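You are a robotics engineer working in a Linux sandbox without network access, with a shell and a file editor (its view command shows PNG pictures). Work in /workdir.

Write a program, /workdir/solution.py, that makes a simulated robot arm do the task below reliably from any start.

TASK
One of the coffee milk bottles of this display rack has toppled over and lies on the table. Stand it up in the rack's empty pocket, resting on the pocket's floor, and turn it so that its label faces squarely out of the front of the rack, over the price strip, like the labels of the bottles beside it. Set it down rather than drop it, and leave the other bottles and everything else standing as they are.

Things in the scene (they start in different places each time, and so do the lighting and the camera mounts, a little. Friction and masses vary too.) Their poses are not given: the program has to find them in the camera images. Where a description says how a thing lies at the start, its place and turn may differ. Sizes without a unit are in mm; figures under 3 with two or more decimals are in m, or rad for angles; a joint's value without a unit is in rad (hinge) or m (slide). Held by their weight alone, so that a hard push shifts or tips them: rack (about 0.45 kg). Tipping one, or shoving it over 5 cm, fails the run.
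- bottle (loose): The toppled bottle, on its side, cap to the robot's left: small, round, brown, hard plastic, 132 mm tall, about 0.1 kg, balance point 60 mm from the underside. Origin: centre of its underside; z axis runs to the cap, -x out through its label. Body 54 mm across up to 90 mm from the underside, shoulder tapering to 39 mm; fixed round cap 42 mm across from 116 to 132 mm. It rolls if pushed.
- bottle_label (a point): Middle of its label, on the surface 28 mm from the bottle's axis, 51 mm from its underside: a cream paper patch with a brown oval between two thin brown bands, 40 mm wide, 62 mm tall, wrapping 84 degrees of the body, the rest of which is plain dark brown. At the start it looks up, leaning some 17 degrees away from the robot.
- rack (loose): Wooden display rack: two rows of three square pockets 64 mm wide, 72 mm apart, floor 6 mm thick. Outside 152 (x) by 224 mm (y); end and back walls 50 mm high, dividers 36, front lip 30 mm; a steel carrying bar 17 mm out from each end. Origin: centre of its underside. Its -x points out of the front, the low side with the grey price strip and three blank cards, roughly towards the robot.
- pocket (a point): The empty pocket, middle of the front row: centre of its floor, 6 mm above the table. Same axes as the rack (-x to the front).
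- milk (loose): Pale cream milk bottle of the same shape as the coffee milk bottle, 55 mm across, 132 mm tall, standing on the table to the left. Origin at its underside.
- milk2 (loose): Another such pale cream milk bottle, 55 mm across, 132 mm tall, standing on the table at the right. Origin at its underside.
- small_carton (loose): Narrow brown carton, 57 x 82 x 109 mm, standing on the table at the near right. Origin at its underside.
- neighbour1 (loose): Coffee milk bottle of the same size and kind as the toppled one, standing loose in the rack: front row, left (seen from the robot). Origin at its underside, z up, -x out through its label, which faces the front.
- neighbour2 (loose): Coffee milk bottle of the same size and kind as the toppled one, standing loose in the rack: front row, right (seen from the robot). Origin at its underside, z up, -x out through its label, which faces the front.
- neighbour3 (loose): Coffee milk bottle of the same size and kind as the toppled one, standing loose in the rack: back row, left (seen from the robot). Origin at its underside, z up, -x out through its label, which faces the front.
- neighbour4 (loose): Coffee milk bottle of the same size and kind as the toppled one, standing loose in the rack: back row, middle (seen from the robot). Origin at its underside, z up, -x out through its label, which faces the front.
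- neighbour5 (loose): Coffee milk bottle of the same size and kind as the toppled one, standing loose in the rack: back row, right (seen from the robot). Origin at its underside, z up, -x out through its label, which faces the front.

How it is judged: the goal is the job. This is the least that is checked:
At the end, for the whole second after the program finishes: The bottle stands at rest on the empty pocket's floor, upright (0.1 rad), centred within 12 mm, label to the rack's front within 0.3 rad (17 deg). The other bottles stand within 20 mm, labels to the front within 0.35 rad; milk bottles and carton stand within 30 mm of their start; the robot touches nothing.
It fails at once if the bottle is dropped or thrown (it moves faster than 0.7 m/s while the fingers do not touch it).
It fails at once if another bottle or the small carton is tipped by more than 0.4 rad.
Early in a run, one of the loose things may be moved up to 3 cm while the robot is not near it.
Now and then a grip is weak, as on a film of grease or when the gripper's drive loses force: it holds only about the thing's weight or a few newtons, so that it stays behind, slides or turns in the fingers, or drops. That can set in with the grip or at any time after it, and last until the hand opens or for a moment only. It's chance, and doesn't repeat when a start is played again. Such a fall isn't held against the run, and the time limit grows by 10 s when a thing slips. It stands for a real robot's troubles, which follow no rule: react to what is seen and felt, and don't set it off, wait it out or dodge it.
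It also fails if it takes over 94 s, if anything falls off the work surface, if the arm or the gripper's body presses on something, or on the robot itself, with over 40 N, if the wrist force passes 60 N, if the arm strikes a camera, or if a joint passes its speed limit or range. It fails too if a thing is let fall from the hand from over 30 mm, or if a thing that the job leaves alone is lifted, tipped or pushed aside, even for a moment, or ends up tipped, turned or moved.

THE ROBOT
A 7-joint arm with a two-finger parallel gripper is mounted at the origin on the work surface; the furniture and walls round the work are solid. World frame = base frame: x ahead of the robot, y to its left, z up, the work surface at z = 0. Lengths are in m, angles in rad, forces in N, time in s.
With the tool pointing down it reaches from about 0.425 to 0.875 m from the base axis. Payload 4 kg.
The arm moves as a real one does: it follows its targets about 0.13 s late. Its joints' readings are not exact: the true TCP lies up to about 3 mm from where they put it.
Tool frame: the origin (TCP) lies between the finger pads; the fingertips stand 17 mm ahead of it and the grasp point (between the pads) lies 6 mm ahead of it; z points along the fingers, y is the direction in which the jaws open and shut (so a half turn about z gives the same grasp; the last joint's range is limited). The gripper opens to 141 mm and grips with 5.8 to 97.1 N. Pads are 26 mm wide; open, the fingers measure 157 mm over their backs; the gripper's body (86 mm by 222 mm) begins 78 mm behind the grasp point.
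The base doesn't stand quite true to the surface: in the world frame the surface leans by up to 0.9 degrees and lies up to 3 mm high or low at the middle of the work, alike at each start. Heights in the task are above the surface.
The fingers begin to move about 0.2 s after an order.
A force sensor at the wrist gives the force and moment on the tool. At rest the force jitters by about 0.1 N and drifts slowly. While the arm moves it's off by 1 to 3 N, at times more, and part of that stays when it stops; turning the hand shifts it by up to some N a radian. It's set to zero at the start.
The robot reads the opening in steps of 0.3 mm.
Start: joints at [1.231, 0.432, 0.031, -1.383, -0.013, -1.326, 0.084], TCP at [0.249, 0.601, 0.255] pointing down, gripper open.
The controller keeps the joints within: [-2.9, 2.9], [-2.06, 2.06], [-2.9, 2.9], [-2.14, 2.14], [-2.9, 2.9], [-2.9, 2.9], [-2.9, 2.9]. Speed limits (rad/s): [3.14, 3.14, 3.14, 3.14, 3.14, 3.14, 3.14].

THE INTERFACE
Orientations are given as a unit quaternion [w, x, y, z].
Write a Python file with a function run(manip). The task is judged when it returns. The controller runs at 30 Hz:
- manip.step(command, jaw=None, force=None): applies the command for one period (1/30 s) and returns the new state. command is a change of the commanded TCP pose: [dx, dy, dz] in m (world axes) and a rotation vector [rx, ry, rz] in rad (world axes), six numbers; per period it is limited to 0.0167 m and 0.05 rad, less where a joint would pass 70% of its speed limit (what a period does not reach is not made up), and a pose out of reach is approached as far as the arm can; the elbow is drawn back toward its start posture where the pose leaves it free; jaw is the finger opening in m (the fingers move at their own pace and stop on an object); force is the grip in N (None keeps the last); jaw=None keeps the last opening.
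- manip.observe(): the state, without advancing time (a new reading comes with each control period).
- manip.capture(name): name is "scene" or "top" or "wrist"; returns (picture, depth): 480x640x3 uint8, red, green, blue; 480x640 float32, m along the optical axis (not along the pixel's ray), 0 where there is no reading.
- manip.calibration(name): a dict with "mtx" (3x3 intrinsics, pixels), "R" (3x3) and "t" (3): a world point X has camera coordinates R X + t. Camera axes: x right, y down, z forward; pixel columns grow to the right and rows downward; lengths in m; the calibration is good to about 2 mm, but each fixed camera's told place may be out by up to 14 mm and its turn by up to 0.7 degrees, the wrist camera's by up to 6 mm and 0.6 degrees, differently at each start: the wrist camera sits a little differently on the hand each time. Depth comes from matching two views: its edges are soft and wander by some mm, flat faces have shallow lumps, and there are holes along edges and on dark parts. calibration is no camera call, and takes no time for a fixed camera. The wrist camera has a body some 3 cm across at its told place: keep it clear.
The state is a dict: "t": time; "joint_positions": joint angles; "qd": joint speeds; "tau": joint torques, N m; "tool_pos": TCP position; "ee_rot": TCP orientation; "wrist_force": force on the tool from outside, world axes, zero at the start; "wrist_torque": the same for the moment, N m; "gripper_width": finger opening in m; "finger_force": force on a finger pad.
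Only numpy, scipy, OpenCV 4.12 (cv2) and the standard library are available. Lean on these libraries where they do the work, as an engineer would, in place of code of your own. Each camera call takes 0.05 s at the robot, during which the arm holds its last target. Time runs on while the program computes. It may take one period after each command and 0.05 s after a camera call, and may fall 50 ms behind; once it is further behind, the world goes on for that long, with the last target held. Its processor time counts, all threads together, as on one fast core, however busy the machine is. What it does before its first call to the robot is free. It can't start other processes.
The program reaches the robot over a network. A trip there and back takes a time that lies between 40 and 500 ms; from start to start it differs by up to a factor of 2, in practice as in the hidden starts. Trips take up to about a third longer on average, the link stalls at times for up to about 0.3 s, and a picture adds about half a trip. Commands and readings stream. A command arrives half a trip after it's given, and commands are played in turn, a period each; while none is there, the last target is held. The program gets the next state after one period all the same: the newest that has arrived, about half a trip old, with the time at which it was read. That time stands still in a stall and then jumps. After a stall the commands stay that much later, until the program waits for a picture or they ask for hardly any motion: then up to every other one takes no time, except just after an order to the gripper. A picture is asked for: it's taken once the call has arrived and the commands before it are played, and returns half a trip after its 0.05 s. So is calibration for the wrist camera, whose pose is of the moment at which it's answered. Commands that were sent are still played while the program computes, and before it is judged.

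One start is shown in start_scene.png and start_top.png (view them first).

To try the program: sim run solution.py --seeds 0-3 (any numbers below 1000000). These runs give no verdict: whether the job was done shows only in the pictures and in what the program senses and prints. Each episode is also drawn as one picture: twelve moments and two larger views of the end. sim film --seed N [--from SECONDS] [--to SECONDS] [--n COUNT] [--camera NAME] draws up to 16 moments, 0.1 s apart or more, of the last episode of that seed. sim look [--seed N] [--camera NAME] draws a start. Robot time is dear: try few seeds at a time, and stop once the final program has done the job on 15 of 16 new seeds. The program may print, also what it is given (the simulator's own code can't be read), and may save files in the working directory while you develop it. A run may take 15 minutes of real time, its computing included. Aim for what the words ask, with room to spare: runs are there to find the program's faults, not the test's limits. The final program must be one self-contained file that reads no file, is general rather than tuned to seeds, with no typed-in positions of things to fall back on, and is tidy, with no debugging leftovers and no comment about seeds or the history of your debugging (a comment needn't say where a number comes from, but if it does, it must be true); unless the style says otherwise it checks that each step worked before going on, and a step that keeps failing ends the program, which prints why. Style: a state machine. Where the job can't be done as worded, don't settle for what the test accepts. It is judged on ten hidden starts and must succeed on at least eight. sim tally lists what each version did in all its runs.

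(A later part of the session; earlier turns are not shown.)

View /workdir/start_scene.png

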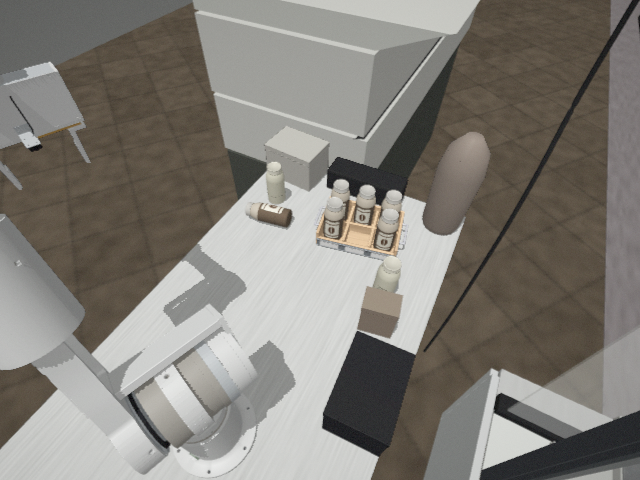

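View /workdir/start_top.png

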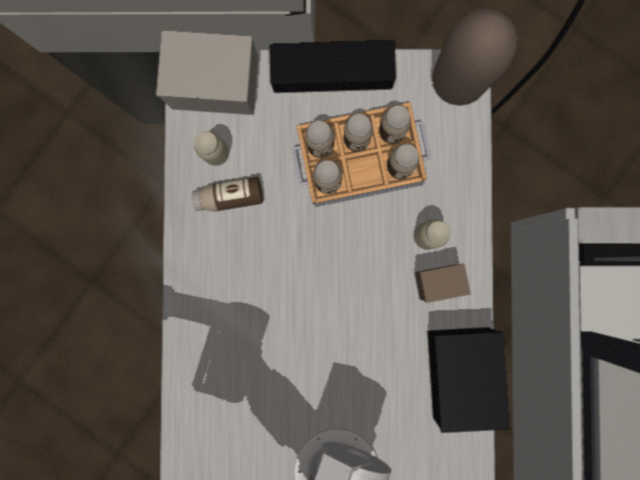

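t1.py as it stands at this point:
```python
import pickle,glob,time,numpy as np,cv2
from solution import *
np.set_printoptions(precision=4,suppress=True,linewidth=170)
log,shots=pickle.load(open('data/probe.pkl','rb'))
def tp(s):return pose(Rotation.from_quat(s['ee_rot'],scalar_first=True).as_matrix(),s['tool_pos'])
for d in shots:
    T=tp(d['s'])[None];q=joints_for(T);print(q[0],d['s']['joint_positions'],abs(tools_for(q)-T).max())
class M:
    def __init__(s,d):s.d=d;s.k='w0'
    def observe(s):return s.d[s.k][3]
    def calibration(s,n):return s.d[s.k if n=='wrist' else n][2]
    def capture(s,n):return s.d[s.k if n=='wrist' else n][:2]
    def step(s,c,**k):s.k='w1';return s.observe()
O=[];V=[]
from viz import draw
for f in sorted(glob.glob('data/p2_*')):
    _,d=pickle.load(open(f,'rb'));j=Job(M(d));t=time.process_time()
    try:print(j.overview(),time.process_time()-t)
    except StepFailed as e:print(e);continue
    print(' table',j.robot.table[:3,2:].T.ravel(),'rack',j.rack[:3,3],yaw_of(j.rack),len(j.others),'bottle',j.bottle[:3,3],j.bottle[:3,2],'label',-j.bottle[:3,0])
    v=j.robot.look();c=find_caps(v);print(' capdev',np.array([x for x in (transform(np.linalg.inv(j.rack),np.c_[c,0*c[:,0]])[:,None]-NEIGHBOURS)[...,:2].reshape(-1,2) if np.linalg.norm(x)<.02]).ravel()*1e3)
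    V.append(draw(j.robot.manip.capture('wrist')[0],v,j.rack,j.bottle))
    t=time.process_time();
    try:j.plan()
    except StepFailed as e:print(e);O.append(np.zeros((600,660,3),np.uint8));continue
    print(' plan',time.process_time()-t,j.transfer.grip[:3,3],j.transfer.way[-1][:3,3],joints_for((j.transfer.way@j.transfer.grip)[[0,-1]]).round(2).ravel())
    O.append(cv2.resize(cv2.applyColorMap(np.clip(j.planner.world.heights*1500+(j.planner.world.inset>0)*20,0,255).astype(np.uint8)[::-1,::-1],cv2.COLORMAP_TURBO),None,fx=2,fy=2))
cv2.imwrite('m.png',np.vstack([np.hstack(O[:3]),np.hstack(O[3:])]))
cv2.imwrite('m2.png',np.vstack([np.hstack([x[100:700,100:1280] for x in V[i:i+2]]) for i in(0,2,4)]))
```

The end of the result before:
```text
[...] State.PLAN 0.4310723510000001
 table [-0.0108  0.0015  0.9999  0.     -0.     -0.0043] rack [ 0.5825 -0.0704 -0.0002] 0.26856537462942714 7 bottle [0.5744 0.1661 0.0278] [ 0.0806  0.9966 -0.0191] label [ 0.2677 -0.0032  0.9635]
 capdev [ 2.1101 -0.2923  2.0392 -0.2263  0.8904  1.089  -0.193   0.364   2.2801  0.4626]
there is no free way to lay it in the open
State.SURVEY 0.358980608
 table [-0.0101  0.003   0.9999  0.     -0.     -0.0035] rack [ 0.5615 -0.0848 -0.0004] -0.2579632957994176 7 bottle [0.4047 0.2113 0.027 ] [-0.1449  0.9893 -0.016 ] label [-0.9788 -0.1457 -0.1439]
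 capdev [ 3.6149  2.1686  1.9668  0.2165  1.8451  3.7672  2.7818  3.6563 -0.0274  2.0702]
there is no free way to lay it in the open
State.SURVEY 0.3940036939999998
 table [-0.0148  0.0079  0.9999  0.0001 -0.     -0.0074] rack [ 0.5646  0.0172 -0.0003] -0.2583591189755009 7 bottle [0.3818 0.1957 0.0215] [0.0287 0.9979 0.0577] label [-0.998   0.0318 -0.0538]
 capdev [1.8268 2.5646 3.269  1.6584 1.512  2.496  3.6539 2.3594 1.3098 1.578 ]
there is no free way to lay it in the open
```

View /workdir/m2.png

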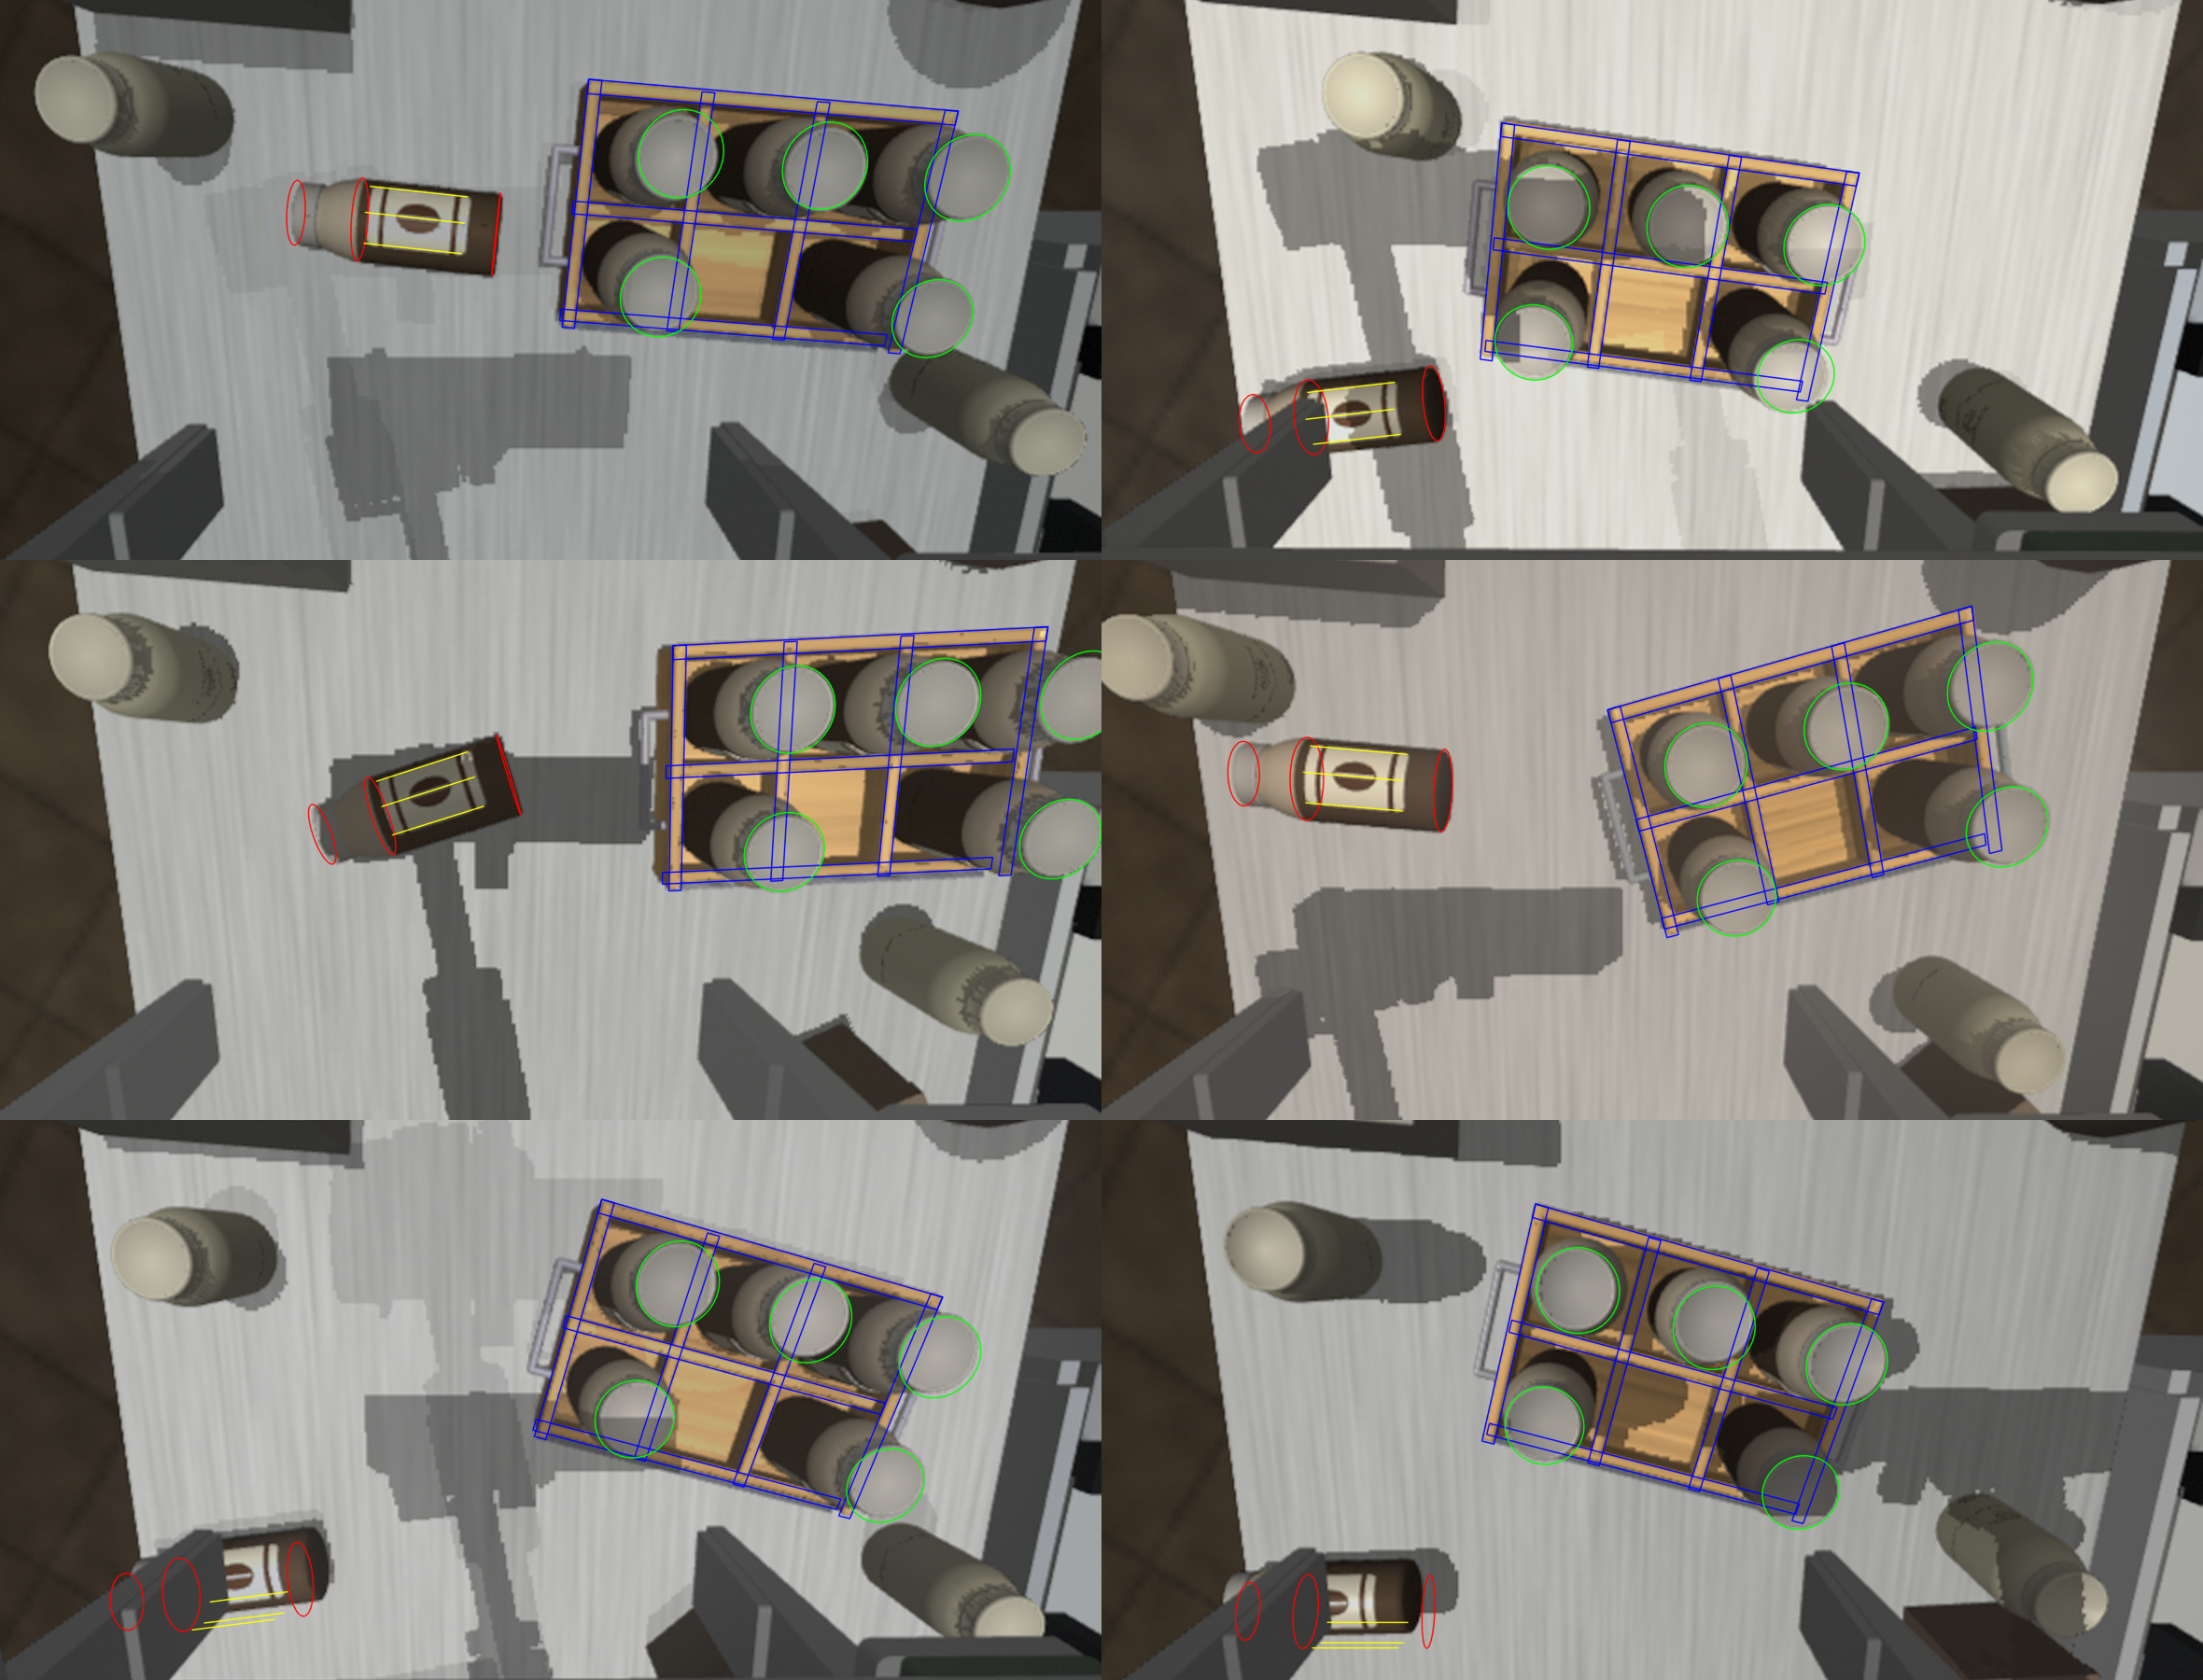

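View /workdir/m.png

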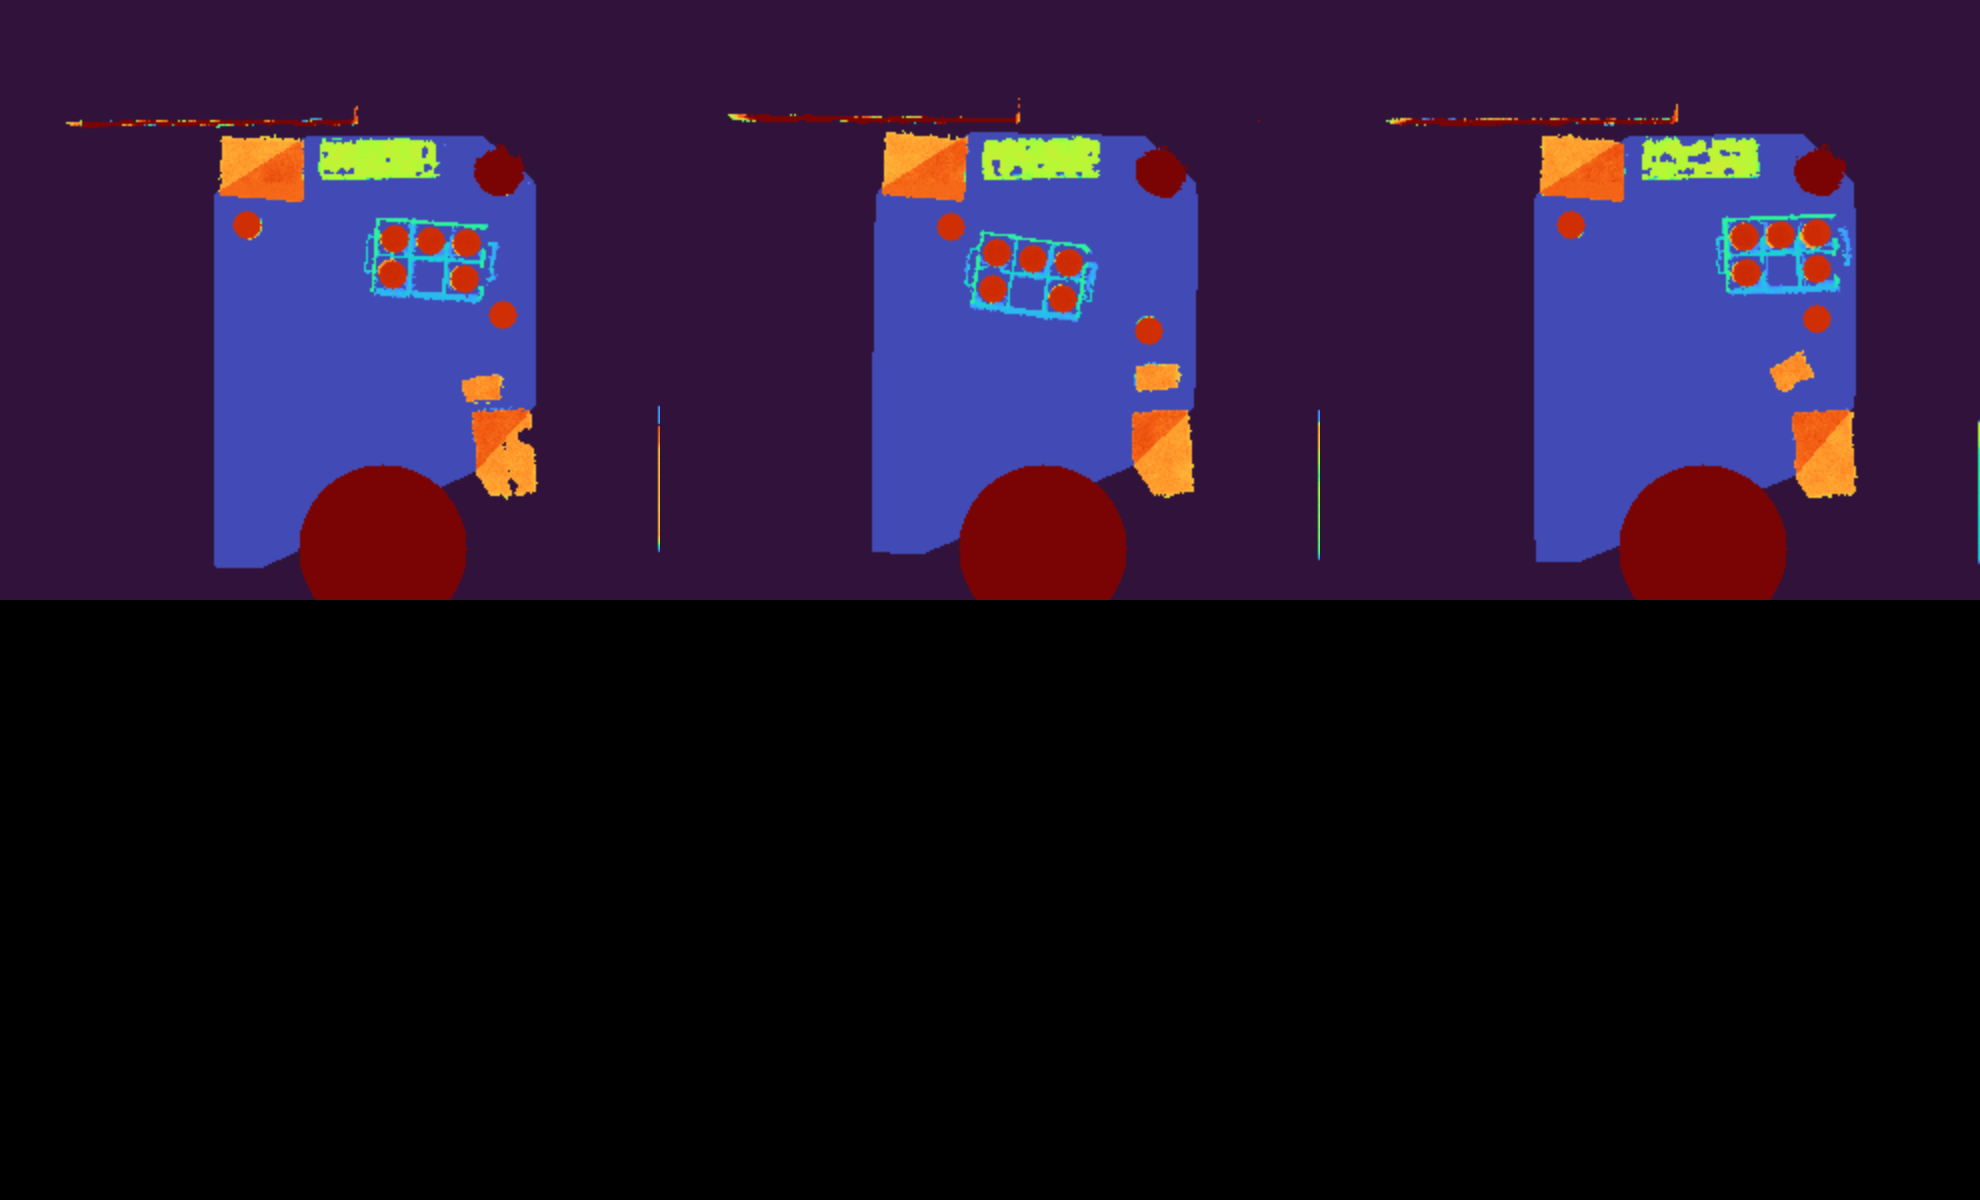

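```bash
cd /workdir; cat > t3.py <<'E'
exec(open('t1.py').read().split('O=[];V')[0].replace("print(q[0]","(q[0]"))
for f in sorted(glob.glob('data/p2_*')):
    _,d=pickle.load(open(f,'rb'));j=Job(M(d));j.overview();P=j.planner;b=j.bottle
    spots=P.free_spots();print(len(spots))
    yaws = turn(UP, np.arange(0, 2 * np.pi, np.pi / 8));targets = pose(yaws[None], spots[:, None] + TABLE_LIFT * UP).reshape(-1, 4, 4)
    costs=np.repeat(P._spot_costs(spots,b,j.rack),16)
    for h,a in((.068,40),(.06,20),(.082,58)):
        g=P.body_grip(b,h,np.radians(a),1);T=(b@g)[None]
        order = np.argsort(costs + 0.03 * angle_between(targets, b));order = order[reachable(targets[order] @ g)][:80]
        room = P.hand_room(targets[order] @ g, BODY_OPENING, headroom=0.02 + TABLE_LIFT)
        print(h,a,joints_for(T).round(2),P.hand_room(T,BODY_OPENING),len(order),(room>.03).sum())
        for t in targets[order[room>.03][:2]]:
            for w in P._table_ways(shifted(b,.015*UP),t):
                print('     ',t[:2,3],P.hand_room(w@g,BODY_OPENING).min().round(3),P.world.clearance(w,BOTTLE_BALLS).min().round(3),reachable(w@g).all(),joints_for(w@g).min(0).round(2),joints_for(w@g).max(0).round(2))
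E
python3 t3.py
```

```text
45
0.068 40 [[ 0.61  0.82  0.   -1.55 -0.54 -1.32  2.57]] [0.] 80 0
0.06 20 [[ 0.48  0.65  0.   -1.7  -0.35 -1.04  2.38]] [0.] 80 0
0.082 58 [[ 0.69  1.01  0.   -1.39 -0.64 -1.6   2.65]] [0.] 80 42
      [0.56 0.14] 0.0 0.031 False [-0.    0.38 -0.   -1.9  -0.65 -1.62  1.34] [ 0.69  0.99 -0.   -1.39  0.76 -0.8   2.64]
      [0.56 0.14] 0.0 0.031 False [-0.    0.37 -0.   -1.9  -0.65 -1.62  1.34] [ 0.71  0.99 -0.   -1.39  0.76 -0.8   2.66]
      [0.56 0.14] 0.0 0.02 False [-0.    0.35 -0.   -1.9  -0.65 -1.62  1.34] [ 0.75  0.99 -0.   -1.39  0.76 -0.8   2.74]
      [0.56 0.14] 0.0 0.031 False [-0.    0.45 -0.   -1.73 -0.65 -1.62  1.1 ] [ 0.69  0.99 -0.   -1.39  0.64 -0.99  2.64]
      [0.56 0.14] 0.0 0.031 False [-0.    0.44 -0.   -1.73 -0.65 -1.62  1.1 ] [ 0.71  0.99 -0.   -1.39  0.64 -0.98  2.66]
      [0.56 0.14] 0.0 0.02 False [-0.    0.42 -0.   -1.78 -0.65 -1.62  1.1 ] [ 0.75  0.99 -0.   -1.39  0.64 -0.97  2.74]
19
0.068 40 [[ 0.94  0.72  0.   -1.76 -0.49 -1.26  2.68]] [0.0935] 80 23
      [0.41 0.17] 0.052 0.026 False [ 0.79  0.63  0.   -1.78 -0.49 -1.53 -0.32] [ 0.94  0.72  0.   -1.69 -0.32 -1.26  2.67]
      [0.41 0.17] 0.034 0.018 False [ 0.77  0.56  0.   -1.98 -0.54 -1.53 -0.32] [ 0.94  0.72  0.   -1.71 -0.33 -1.16  2.71]
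      [0.41 0.17] 0.052 0.042 False [ 0.8   0.56  0.   -1.96 -0.49 -1.53 -0.32] [ 1.    0.72  0.   -1.71 -0.31 -1.19  2.75]
      [0.41 0.17] 0.056 0.026 False [ 0.91  0.63  0.   -1.91 -0.57 -1.41 -0.41] [ 0.94  0.7   0.   -1.76 -0.46 -1.28  2.67]
      [0.41 0.17] 0.034 0.015 False [ 0.87  0.6   0.   -1.98 -0.57 -1.38 -0.41] [ 0.94  0.7   0.   -1.76 -0.49 -1.16  2.71]
      [0.41 0.17] 0.056 0.042 False [ 0.93  0.6   0.   -1.96 -0.57 -1.39 -0.41] [ 1.    0.7   0.   -1.76 -0.44 -1.2   2.75]
0.06 20 [[ 0.81  0.53  0.   -1.91 -0.34 -0.96  2.49]] [0.0871] 80 24
      [0.41 0.17] 0.046 0.026 True [ 0.73  0.51  0.   -1.9  -0.64 -1.73 -0.29] [ 1.    0.9   0.   -1.51 -0.2  -0.99  2.47]
      [0.41 0.17] 0.03 0.015 False [ 0.67  0.41  0.   -2.09 -0.64 -1.7  -0.29] [ 1.    0.88  0.   -1.6  -0.23 -0.89  2.47]
      [0.41 0.17] 0.046 0.042 False [ 0.75  0.4   0.   -2.1  -0.64 -1.71 -0.29] [ 1.    0.88  0.   -1.6  -0.19 -0.92  2.54]
      [0.41 0.2 ] 0.007 0.04 True [ 0.58  0.51  0.   -1.9  -0.34 -1.99 -0.15] [ 0.81  1.04  0.   -1.3   0.01 -0.99  2.47]
      [0.41 0.2 ] 0.003 0.027 False [ 0.56  0.43  0.   -2.04 -0.36 -1.99 -0.15] [ 0.81  1.04  0.   -1.31 -0.01 -0.92  2.48]
      [0.41 0.2 ] 0.008 0.049 False [ 0.59  0.4   0.   -2.1  -0.34 -1.99 -0.15] [ 0.85  1.04  0.   -1.31  0.01 -0.92  2.54]
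0.082 58 [[ 1.02  0.92  0.   -1.6  -0.56 -1.54  2.77]] [0.1087] 80 35
      [0.41 0.2 ] 0.043 0.044 False [ 0.16  0.29  0.   -1.96 -0.56 -1.55  0.88] [ 1.02  0.9   0.   -1.6   0.59 -0.95  2.76]
      [0.41 0.2 ] 0.043 0.035 False [ 0.16  0.28  0.   -1.99 -0.57 -1.55  0.88] [ 1.02  0.9   0.   -1.6   0.59 -0.94  2.81]
      [0.41 0.2 ] 0.043 0.049 False [ 0.16  0.26  0.   -2.02 -0.56 -1.55  0.88] [ 1.09  0.9   0.   -1.6   0.59 -0.93  2.85]
      [0.41 0.2 ] 0.052 0.043 False [ 0.24  0.35  0.   -1.9  -0.56 -1.55  0.68] [ 1.02  0.9   0.   -1.6   0.45 -1.04  2.76]
      [0.41 0.2 ] 0.052 0.035 False [ 0.24  0.33  0.   -1.96 -0.57 -1.55  0.68] [ 1.02  0.9   0.   -1.6   0.45 -1.02  2.81]
      [0.41 0.2 ] 0.052 0.049 False [ 0.24  0.31  0.   -1.99 -0.56 -1.55  0.68] [ 1.09  0.9   0.   -1.6   0.45 -1.02  2.85]
60
0.068 40 [[ 0.67  0.68  0.   -1.87 -0.78 -1.05  2.5 ]] [0.] 80 0
0.06 20 [[ 0.5   0.56  0.   -1.89 -0.49 -0.84  2.12]] [0.] 80 0
0.082 58 [[ 0.79  0.85  0.   -1.8  -0.91 -1.3   2.7 ]] [0.] 80 62
      [0.56 0.11] 0.0 0.081 False [-0.05  0.4  -0.   -1.86 -0.9  -1.31  1.06] [ 0.79  0.83 -0.   -1.72  0.62 -0.89  2.68]
      [0.56 0.11] 0.0 0.07 False [-0.05  0.4  -0.   -1.87 -0.92 -1.31  1.06] [ 0.79  0.83 -0.   -1.72  0.62 -0.89  2.69]
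      [0.56 0.11] 0.0 0.078 False [-0.05  0.36 -0.   -2.   -0.9  -1.31  1.06] [ 0.87  0.83 -0.   -1.72  0.62 -0.86  2.79]
      [0.56 0.11] 0.0 0.081 False [-0.01  0.44 -0.   -1.86 -0.9  -1.31  0.84] [ 0.79  0.83 -0.   -1.55  0.5  -0.95  2.68]
      [0.56 0.11] 0.0 0.07 False [-0.01  0.44 -0.   -1.88 -0.92 -1.31  0.84] [ 0.79  0.83 -0.   -1.55  0.5  -0.95  2.69]
      [0.56 0.11] 0.0 0.079 False [-0.01  0.39 -0.   -2.01 -0.9  -1.31  0.84] [ 0.87  0.83 -0.   -1.55  0.5  -0.92  2.79]
35
0.068 40 [[ 0.72  0.9   0.   -1.38 -0.48 -1.44  2.58]] [0.] 80 2
      [0.44 0.17] 0.0 0.009 True [ 0.35  0.65  0.   -1.53 -0.48 -1.78  0.19] [ 0.72  0.88  0.   -1.37  0.18 -1.31  2.57]
      [0.44 0.17] 0.0 0.009 False [ 0.35  0.52  0.   -1.84 -0.48 -1.78  0.19] [ 0.8   0.88  0.   -1.37  0.18 -1.18  2.72]
      [0.44 0.17] 0.0 0.009 False [ 0.35  0.58  0.   -1.69 -0.48 -1.78  0.19] [ 0.76  0.88  0.   -1.37  0.18 -1.24  2.65]
      [0.5  0.17] 0.0 0.009 False [ 0.72  0.54  0.   -2.02 -0.9  -1.46 -3.13] [ 0.89  0.88  0.   -1.37 -0.48 -1.07  3.  ]
      [0.5  0.17] 0.0 0.009 False [ 0.72  0.5   0.   -2.03 -0.9  -1.46 -3.07] [ 0.89  0.88  0.   -1.37 -0.48 -1.04  3.07]
      [0.5  0.17] 0.0 0.009 False [ 0.72  0.51  0.   -2.03 -0.9  -1.46 -3.06] [ 0.89  0.88  0.   -1.37 -0.46 -1.05  3.07]
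0.06 20 [[ 0.61  0.72  0.   -1.56 -0.31 -1.12  2.44]] [0.] 80 2
      [0.5  0.17] 0.0 0.009 False [ 0.61  0.46  0.   -2.18 -1.21 -1.4  -3.1 ] [ 0.99  0.81  0.   -1.55 -0.31 -0.75  2.96]
      [0.5  0.17] 0.0 0.009 False [ 0.6   0.38  0.   -2.28 -1.22 -1.4  -3.04] [ 0.99  0.81  0.   -1.55 -0.31 -0.7   3.02]
      [0.5  0.17] 0.0 0.009 False [ 0.61  0.4   0.   -2.25 -1.2  -1.4  -3.03] [ 0.99  0.81  0.   -1.55 -0.31 -0.73  3.03]
      [0.47 0.17] 0.0 0.009 False [ 0.61  0.45  0.   -2.21 -1.19 -1.39 -3.09] [ 1.03  0.8   0.   -1.55 -0.31 -0.75  2.97]
      [0.47 0.17] 0.0 0.009 False [ 0.61  0.35  0.   -2.33 -1.19 -1.39 -2.99] [ 1.04  0.8   0.   -1.55 -0.31 -0.71  3.07]
      [0.47 0.17] 0.0 0.009 False [ 0.61  0.39  0.   -2.28 -1.18 -1.39 -3.02] [ 1.04  0.8   0.   -1.55 -0.31 -0.73  3.04]
0.082 58 [[ 0.79  1.11  0.   -1.17 -0.6  -1.74  2.62]] [0.] 80 12
      [0.5  0.17] 0.0 0.009 False [ 0.35  0.6   0.   -1.58 -0.6  -1.75  0.19] [ 0.79  1.09  0.   -1.17  0.12 -1.29  2.61]
      [0.5  0.17] 0.0 0.009 False [ 0.35  0.54  0.   -1.73 -0.6  -1.75  0.19] [ 0.81  1.09  0.   -1.17  0.12 -1.23  2.73]
      [0.5  0.17] 0.0 0.009 False [ 0.35  0.55  0.   -1.69 -0.6  -1.75  0.19] [ 0.83  1.09  0.   -1.17  0.12 -1.25  2.72]
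      [0.47 0.17] 0.0 0.009 False [ 0.36  0.57  0.   -1.62 -0.6  -1.75  0.2 ] [ 0.79  1.09  0.   -1.17  0.13 -1.28  2.61]
      [0.47 0.17] 0.0 0.009 False [ 0.36  0.5   0.   -1.79 -0.6  -1.75  0.2 ] [ 0.84  1.09  0.   -1.17  0.13 -1.21  2.77]
      [0.47 0.17] 0.0 0.009 False [ 0.36  0.52  0.   -1.72 -0.6  -1.75  0.2 ] [ 0.83  1.09  0.   -1.17  0.13 -1.24  2.72]
23
0.068 40 [[ 1.03  0.71  0.   -1.79 -0.45 -1.27  2.73]] [0.0568] 80 2
      [0.44 0.08] 0.0 -0.027 False [ 0.67  0.59  0.   -1.83 -0.49 -1.43 -0.38] [ 1.03  0.69  0.   -1.78 -0.37 -1.25  2.72]
      [0.44 0.08] 0.004 -0.027 False [ 0.63  0.52  0.   -2.09 -0.68 -1.43 -0.38] [ 1.03  0.69  0.   -1.78 -0.45 -1.05  2.72]
      [0.44 0.08] 0.0 -0.002 False [ 0.67  0.53  0.   -1.99 -0.49 -1.43 -0.38] [ 1.09  0.69  0.   -1.78 -0.36 -1.19  2.8 ]
      [0.44 0.11] 0.0 -0.027 False [ 0.83  0.59  0.   -1.99 -0.67 -1.36 -0.44] [ 1.03  0.69  0.   -1.78 -0.45 -1.28  2.72]
      [0.44 0.11] 0.004 -0.027 False [ 0.77  0.57  0.   -2.04 -0.67 -1.3  -0.44] [ 1.03  0.69  0.   -1.78 -0.45 -1.09  2.72]
      [0.44 0.11] 0.008 -0.004 False [ 0.83  0.59  0.   -1.99 -0.67 -1.33 -0.44] [ 1.09  0.69  0.   -1.78 -0.42 -1.21  2.8 ]
0.06 20 [[ 0.9   0.52  0.   -1.95 -0.32 -0.96  2.55]] [0.0528] 80 0
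0.082 58 [[ 1.1   0.92  0.   -1.61 -0.52 -1.55  2.8 ]] [0.0728] 80 23
      [0.44 0.11] 0.042 -0.027 False [-0.01  0.28 -0.   -2.   -0.52 -1.57  0.76] [ 1.1   0.89 -0.   -1.61  0.51 -0.94  2.79]
      [0.44 0.11] 0.004 -0.027 False [-0.01  0.27 -0.   -2.05 -0.7  -1.57  0.76] [ 1.1   0.89 -0.   -1.61  0.51 -0.93  2.82]
      [0.44 0.11] 0.017 -0.002 False [-0.01  0.24 -0.   -2.08 -0.52 -1.57  0.76] [ 1.17  0.89 -0.   -1.61  0.51 -0.92  2.88]
      [0.44 0.11] 0.042 -0.027 False [ 0.08  0.33  0.   -1.96 -0.52 -1.57  0.56] [ 1.1   0.89  0.   -1.61  0.37 -1.02  2.79]
      [0.44 0.11] 0.004 -0.027 False [ 0.08  0.31  0.   -2.05 -0.7  -1.57  0.56] [ 1.1   0.89  0.   -1.61  0.37 -0.98  2.82]
      [0.44 0.11] 0.016 -0.002 False [ 0.08  0.28  0.   -2.06 -0.52 -1.57  0.56] [ 1.17  0.89  0.   -1.61  0.37 -0.99  2.88]
11
0.068 40 [[ 0.96  0.68  0.   -1.8  -0.35 -1.25  2.77]] [0.] 80 2
      [0.44 0.14] 0.0 -0.027 False [ 0.84  0.58  0.   -1.92 -0.59 -1.36 -3.01] [ 0.96  0.65  0.   -1.79 -0.35 -1.22  3.1 ]
      [0.44 0.14] 0.0 -0.027 False [ 0.75  0.54  0.   -2.   -0.63 -1.36 -3.09] [ 0.96  0.65  0.   -1.79 -0.35 -1.12  3.02]
      [0.44 0.14] 0.0 -0.018 False [ 0.84  0.52  0.   -2.03 -0.59 -1.36 -3.12] [ 1.02  0.65  0.   -1.79 -0.33 -1.16  3.  ]
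      [0.53 0.23] 0.0 -0.027 False [ 0.91  0.54  0.   -1.91 -0.8  -1.28 -3.09] [ 0.96  0.69  0.   -1.79 -0.35 -1.11  3.05]
      [0.53 0.23] 0.0 -0.027 False [ 0.76  0.59  0.   -1.84 -0.8  -1.32 -3.09] [ 0.96  0.77  0.   -1.57 -0.35 -1.11  3.03]
      [0.53 0.23] 0.0 -0.027 False [ 0.91  0.48  0.   -2.01 -0.8  -1.27 -3.03] [ 1.02  0.69  0.   -1.79 -0.33 -1.08  3.11]
0.06 20 [[ 0.84  0.48  0.   -1.99 -0.24 -0.92  2.61]] [0.] 79 2
      [ 0.56 -0.22] -0.002 -0.027 False [-0.71  0.27 -0.   -2.11 -0.23 -1.92  0.65] [ 0.84  1.09 -0.   -1.09  0.8  -0.75  2.6 ]
      [ 0.56 -0.22] 0.0 -0.027 False [-0.71  0.39 -0.   -2.09 -0.43 -1.92  0.68] [ 0.84  1.09 -0.   -1.09  0.8  -0.76  2.6 ]
      [ 0.56 -0.22] -0.007 -0.027 False [-0.71  0.19 -0.   -2.25 -0.23 -1.92  0.64] [ 0.89  1.09 -0.   -1.09  0.8  -0.71  2.65]
      [ 0.62 -0.22] -0.016 -0.027 False [-0.77  0.26 -0.   -2.12 -0.23 -1.64  0.72] [ 0.84  1.   -0.   -1.29  1.03 -0.67  2.6 ]
      [ 0.62 -0.22] -0.006 -0.027 False [-0.77  0.42 -0.   -2.04 -0.41 -1.64  0.76] [ 0.84  1.   -0.   -1.29  1.03 -0.81  2.6 ]
      [ 0.62 -0.22] -0.017 -0.027 False [-0.77  0.17 -0.   -2.26 -0.23 -1.64  0.71] [ 0.89  1.   -0.   -1.29  1.03 -0.64  2.65]
0.082 58 [[ 1.03  0.89  0.   -1.6  -0.41 -1.55  2.84]] [0.] 80 6
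      [0.44 0.14] 0.0 -0.027 False [ 0.73  0.44  0.   -1.96 -0.47 -1.58 -3.03] [ 1.03  0.86  0.   -1.58 -0.32 -1.16  3.11]
      [0.44 0.14] 0.0 -0.027 False [ 0.69  0.44  0.   -1.96 -0.56 -1.57 -3.09] [ 1.03  0.86  0.   -1.6  -0.38 -1.16  3.06]
      [0.44 0.14] 0.0 -0.018 False [ 0.73  0.44  0.   -1.96 -0.47 -1.57 -3.11] [ 1.09  0.86  0.   -1.6  -0.32 -1.16  3.04]
      [0.5  0.23] 0.006 -0.027 False [ 0.81  0.5   0.   -1.87 -0.59 -1.57 -3.1 ] [ 1.03  0.86  0.   -1.57 -0.34 -1.08  3.07]
      [0.5  0.23] 0.0 -0.027 False [ 0.76  0.5   0.   -1.87 -0.59 -1.59 -3.09] [ 1.03  0.93  0.   -1.43 -0.38 -1.08  3.07]
      [0.5  0.23] 0.0 -0.027 False [ 0.82  0.5   0.   -1.87 -0.59 -1.57 -3.04] [ 1.09  0.86  0.   -1.6  -0.33 -1.08  3.13]
```

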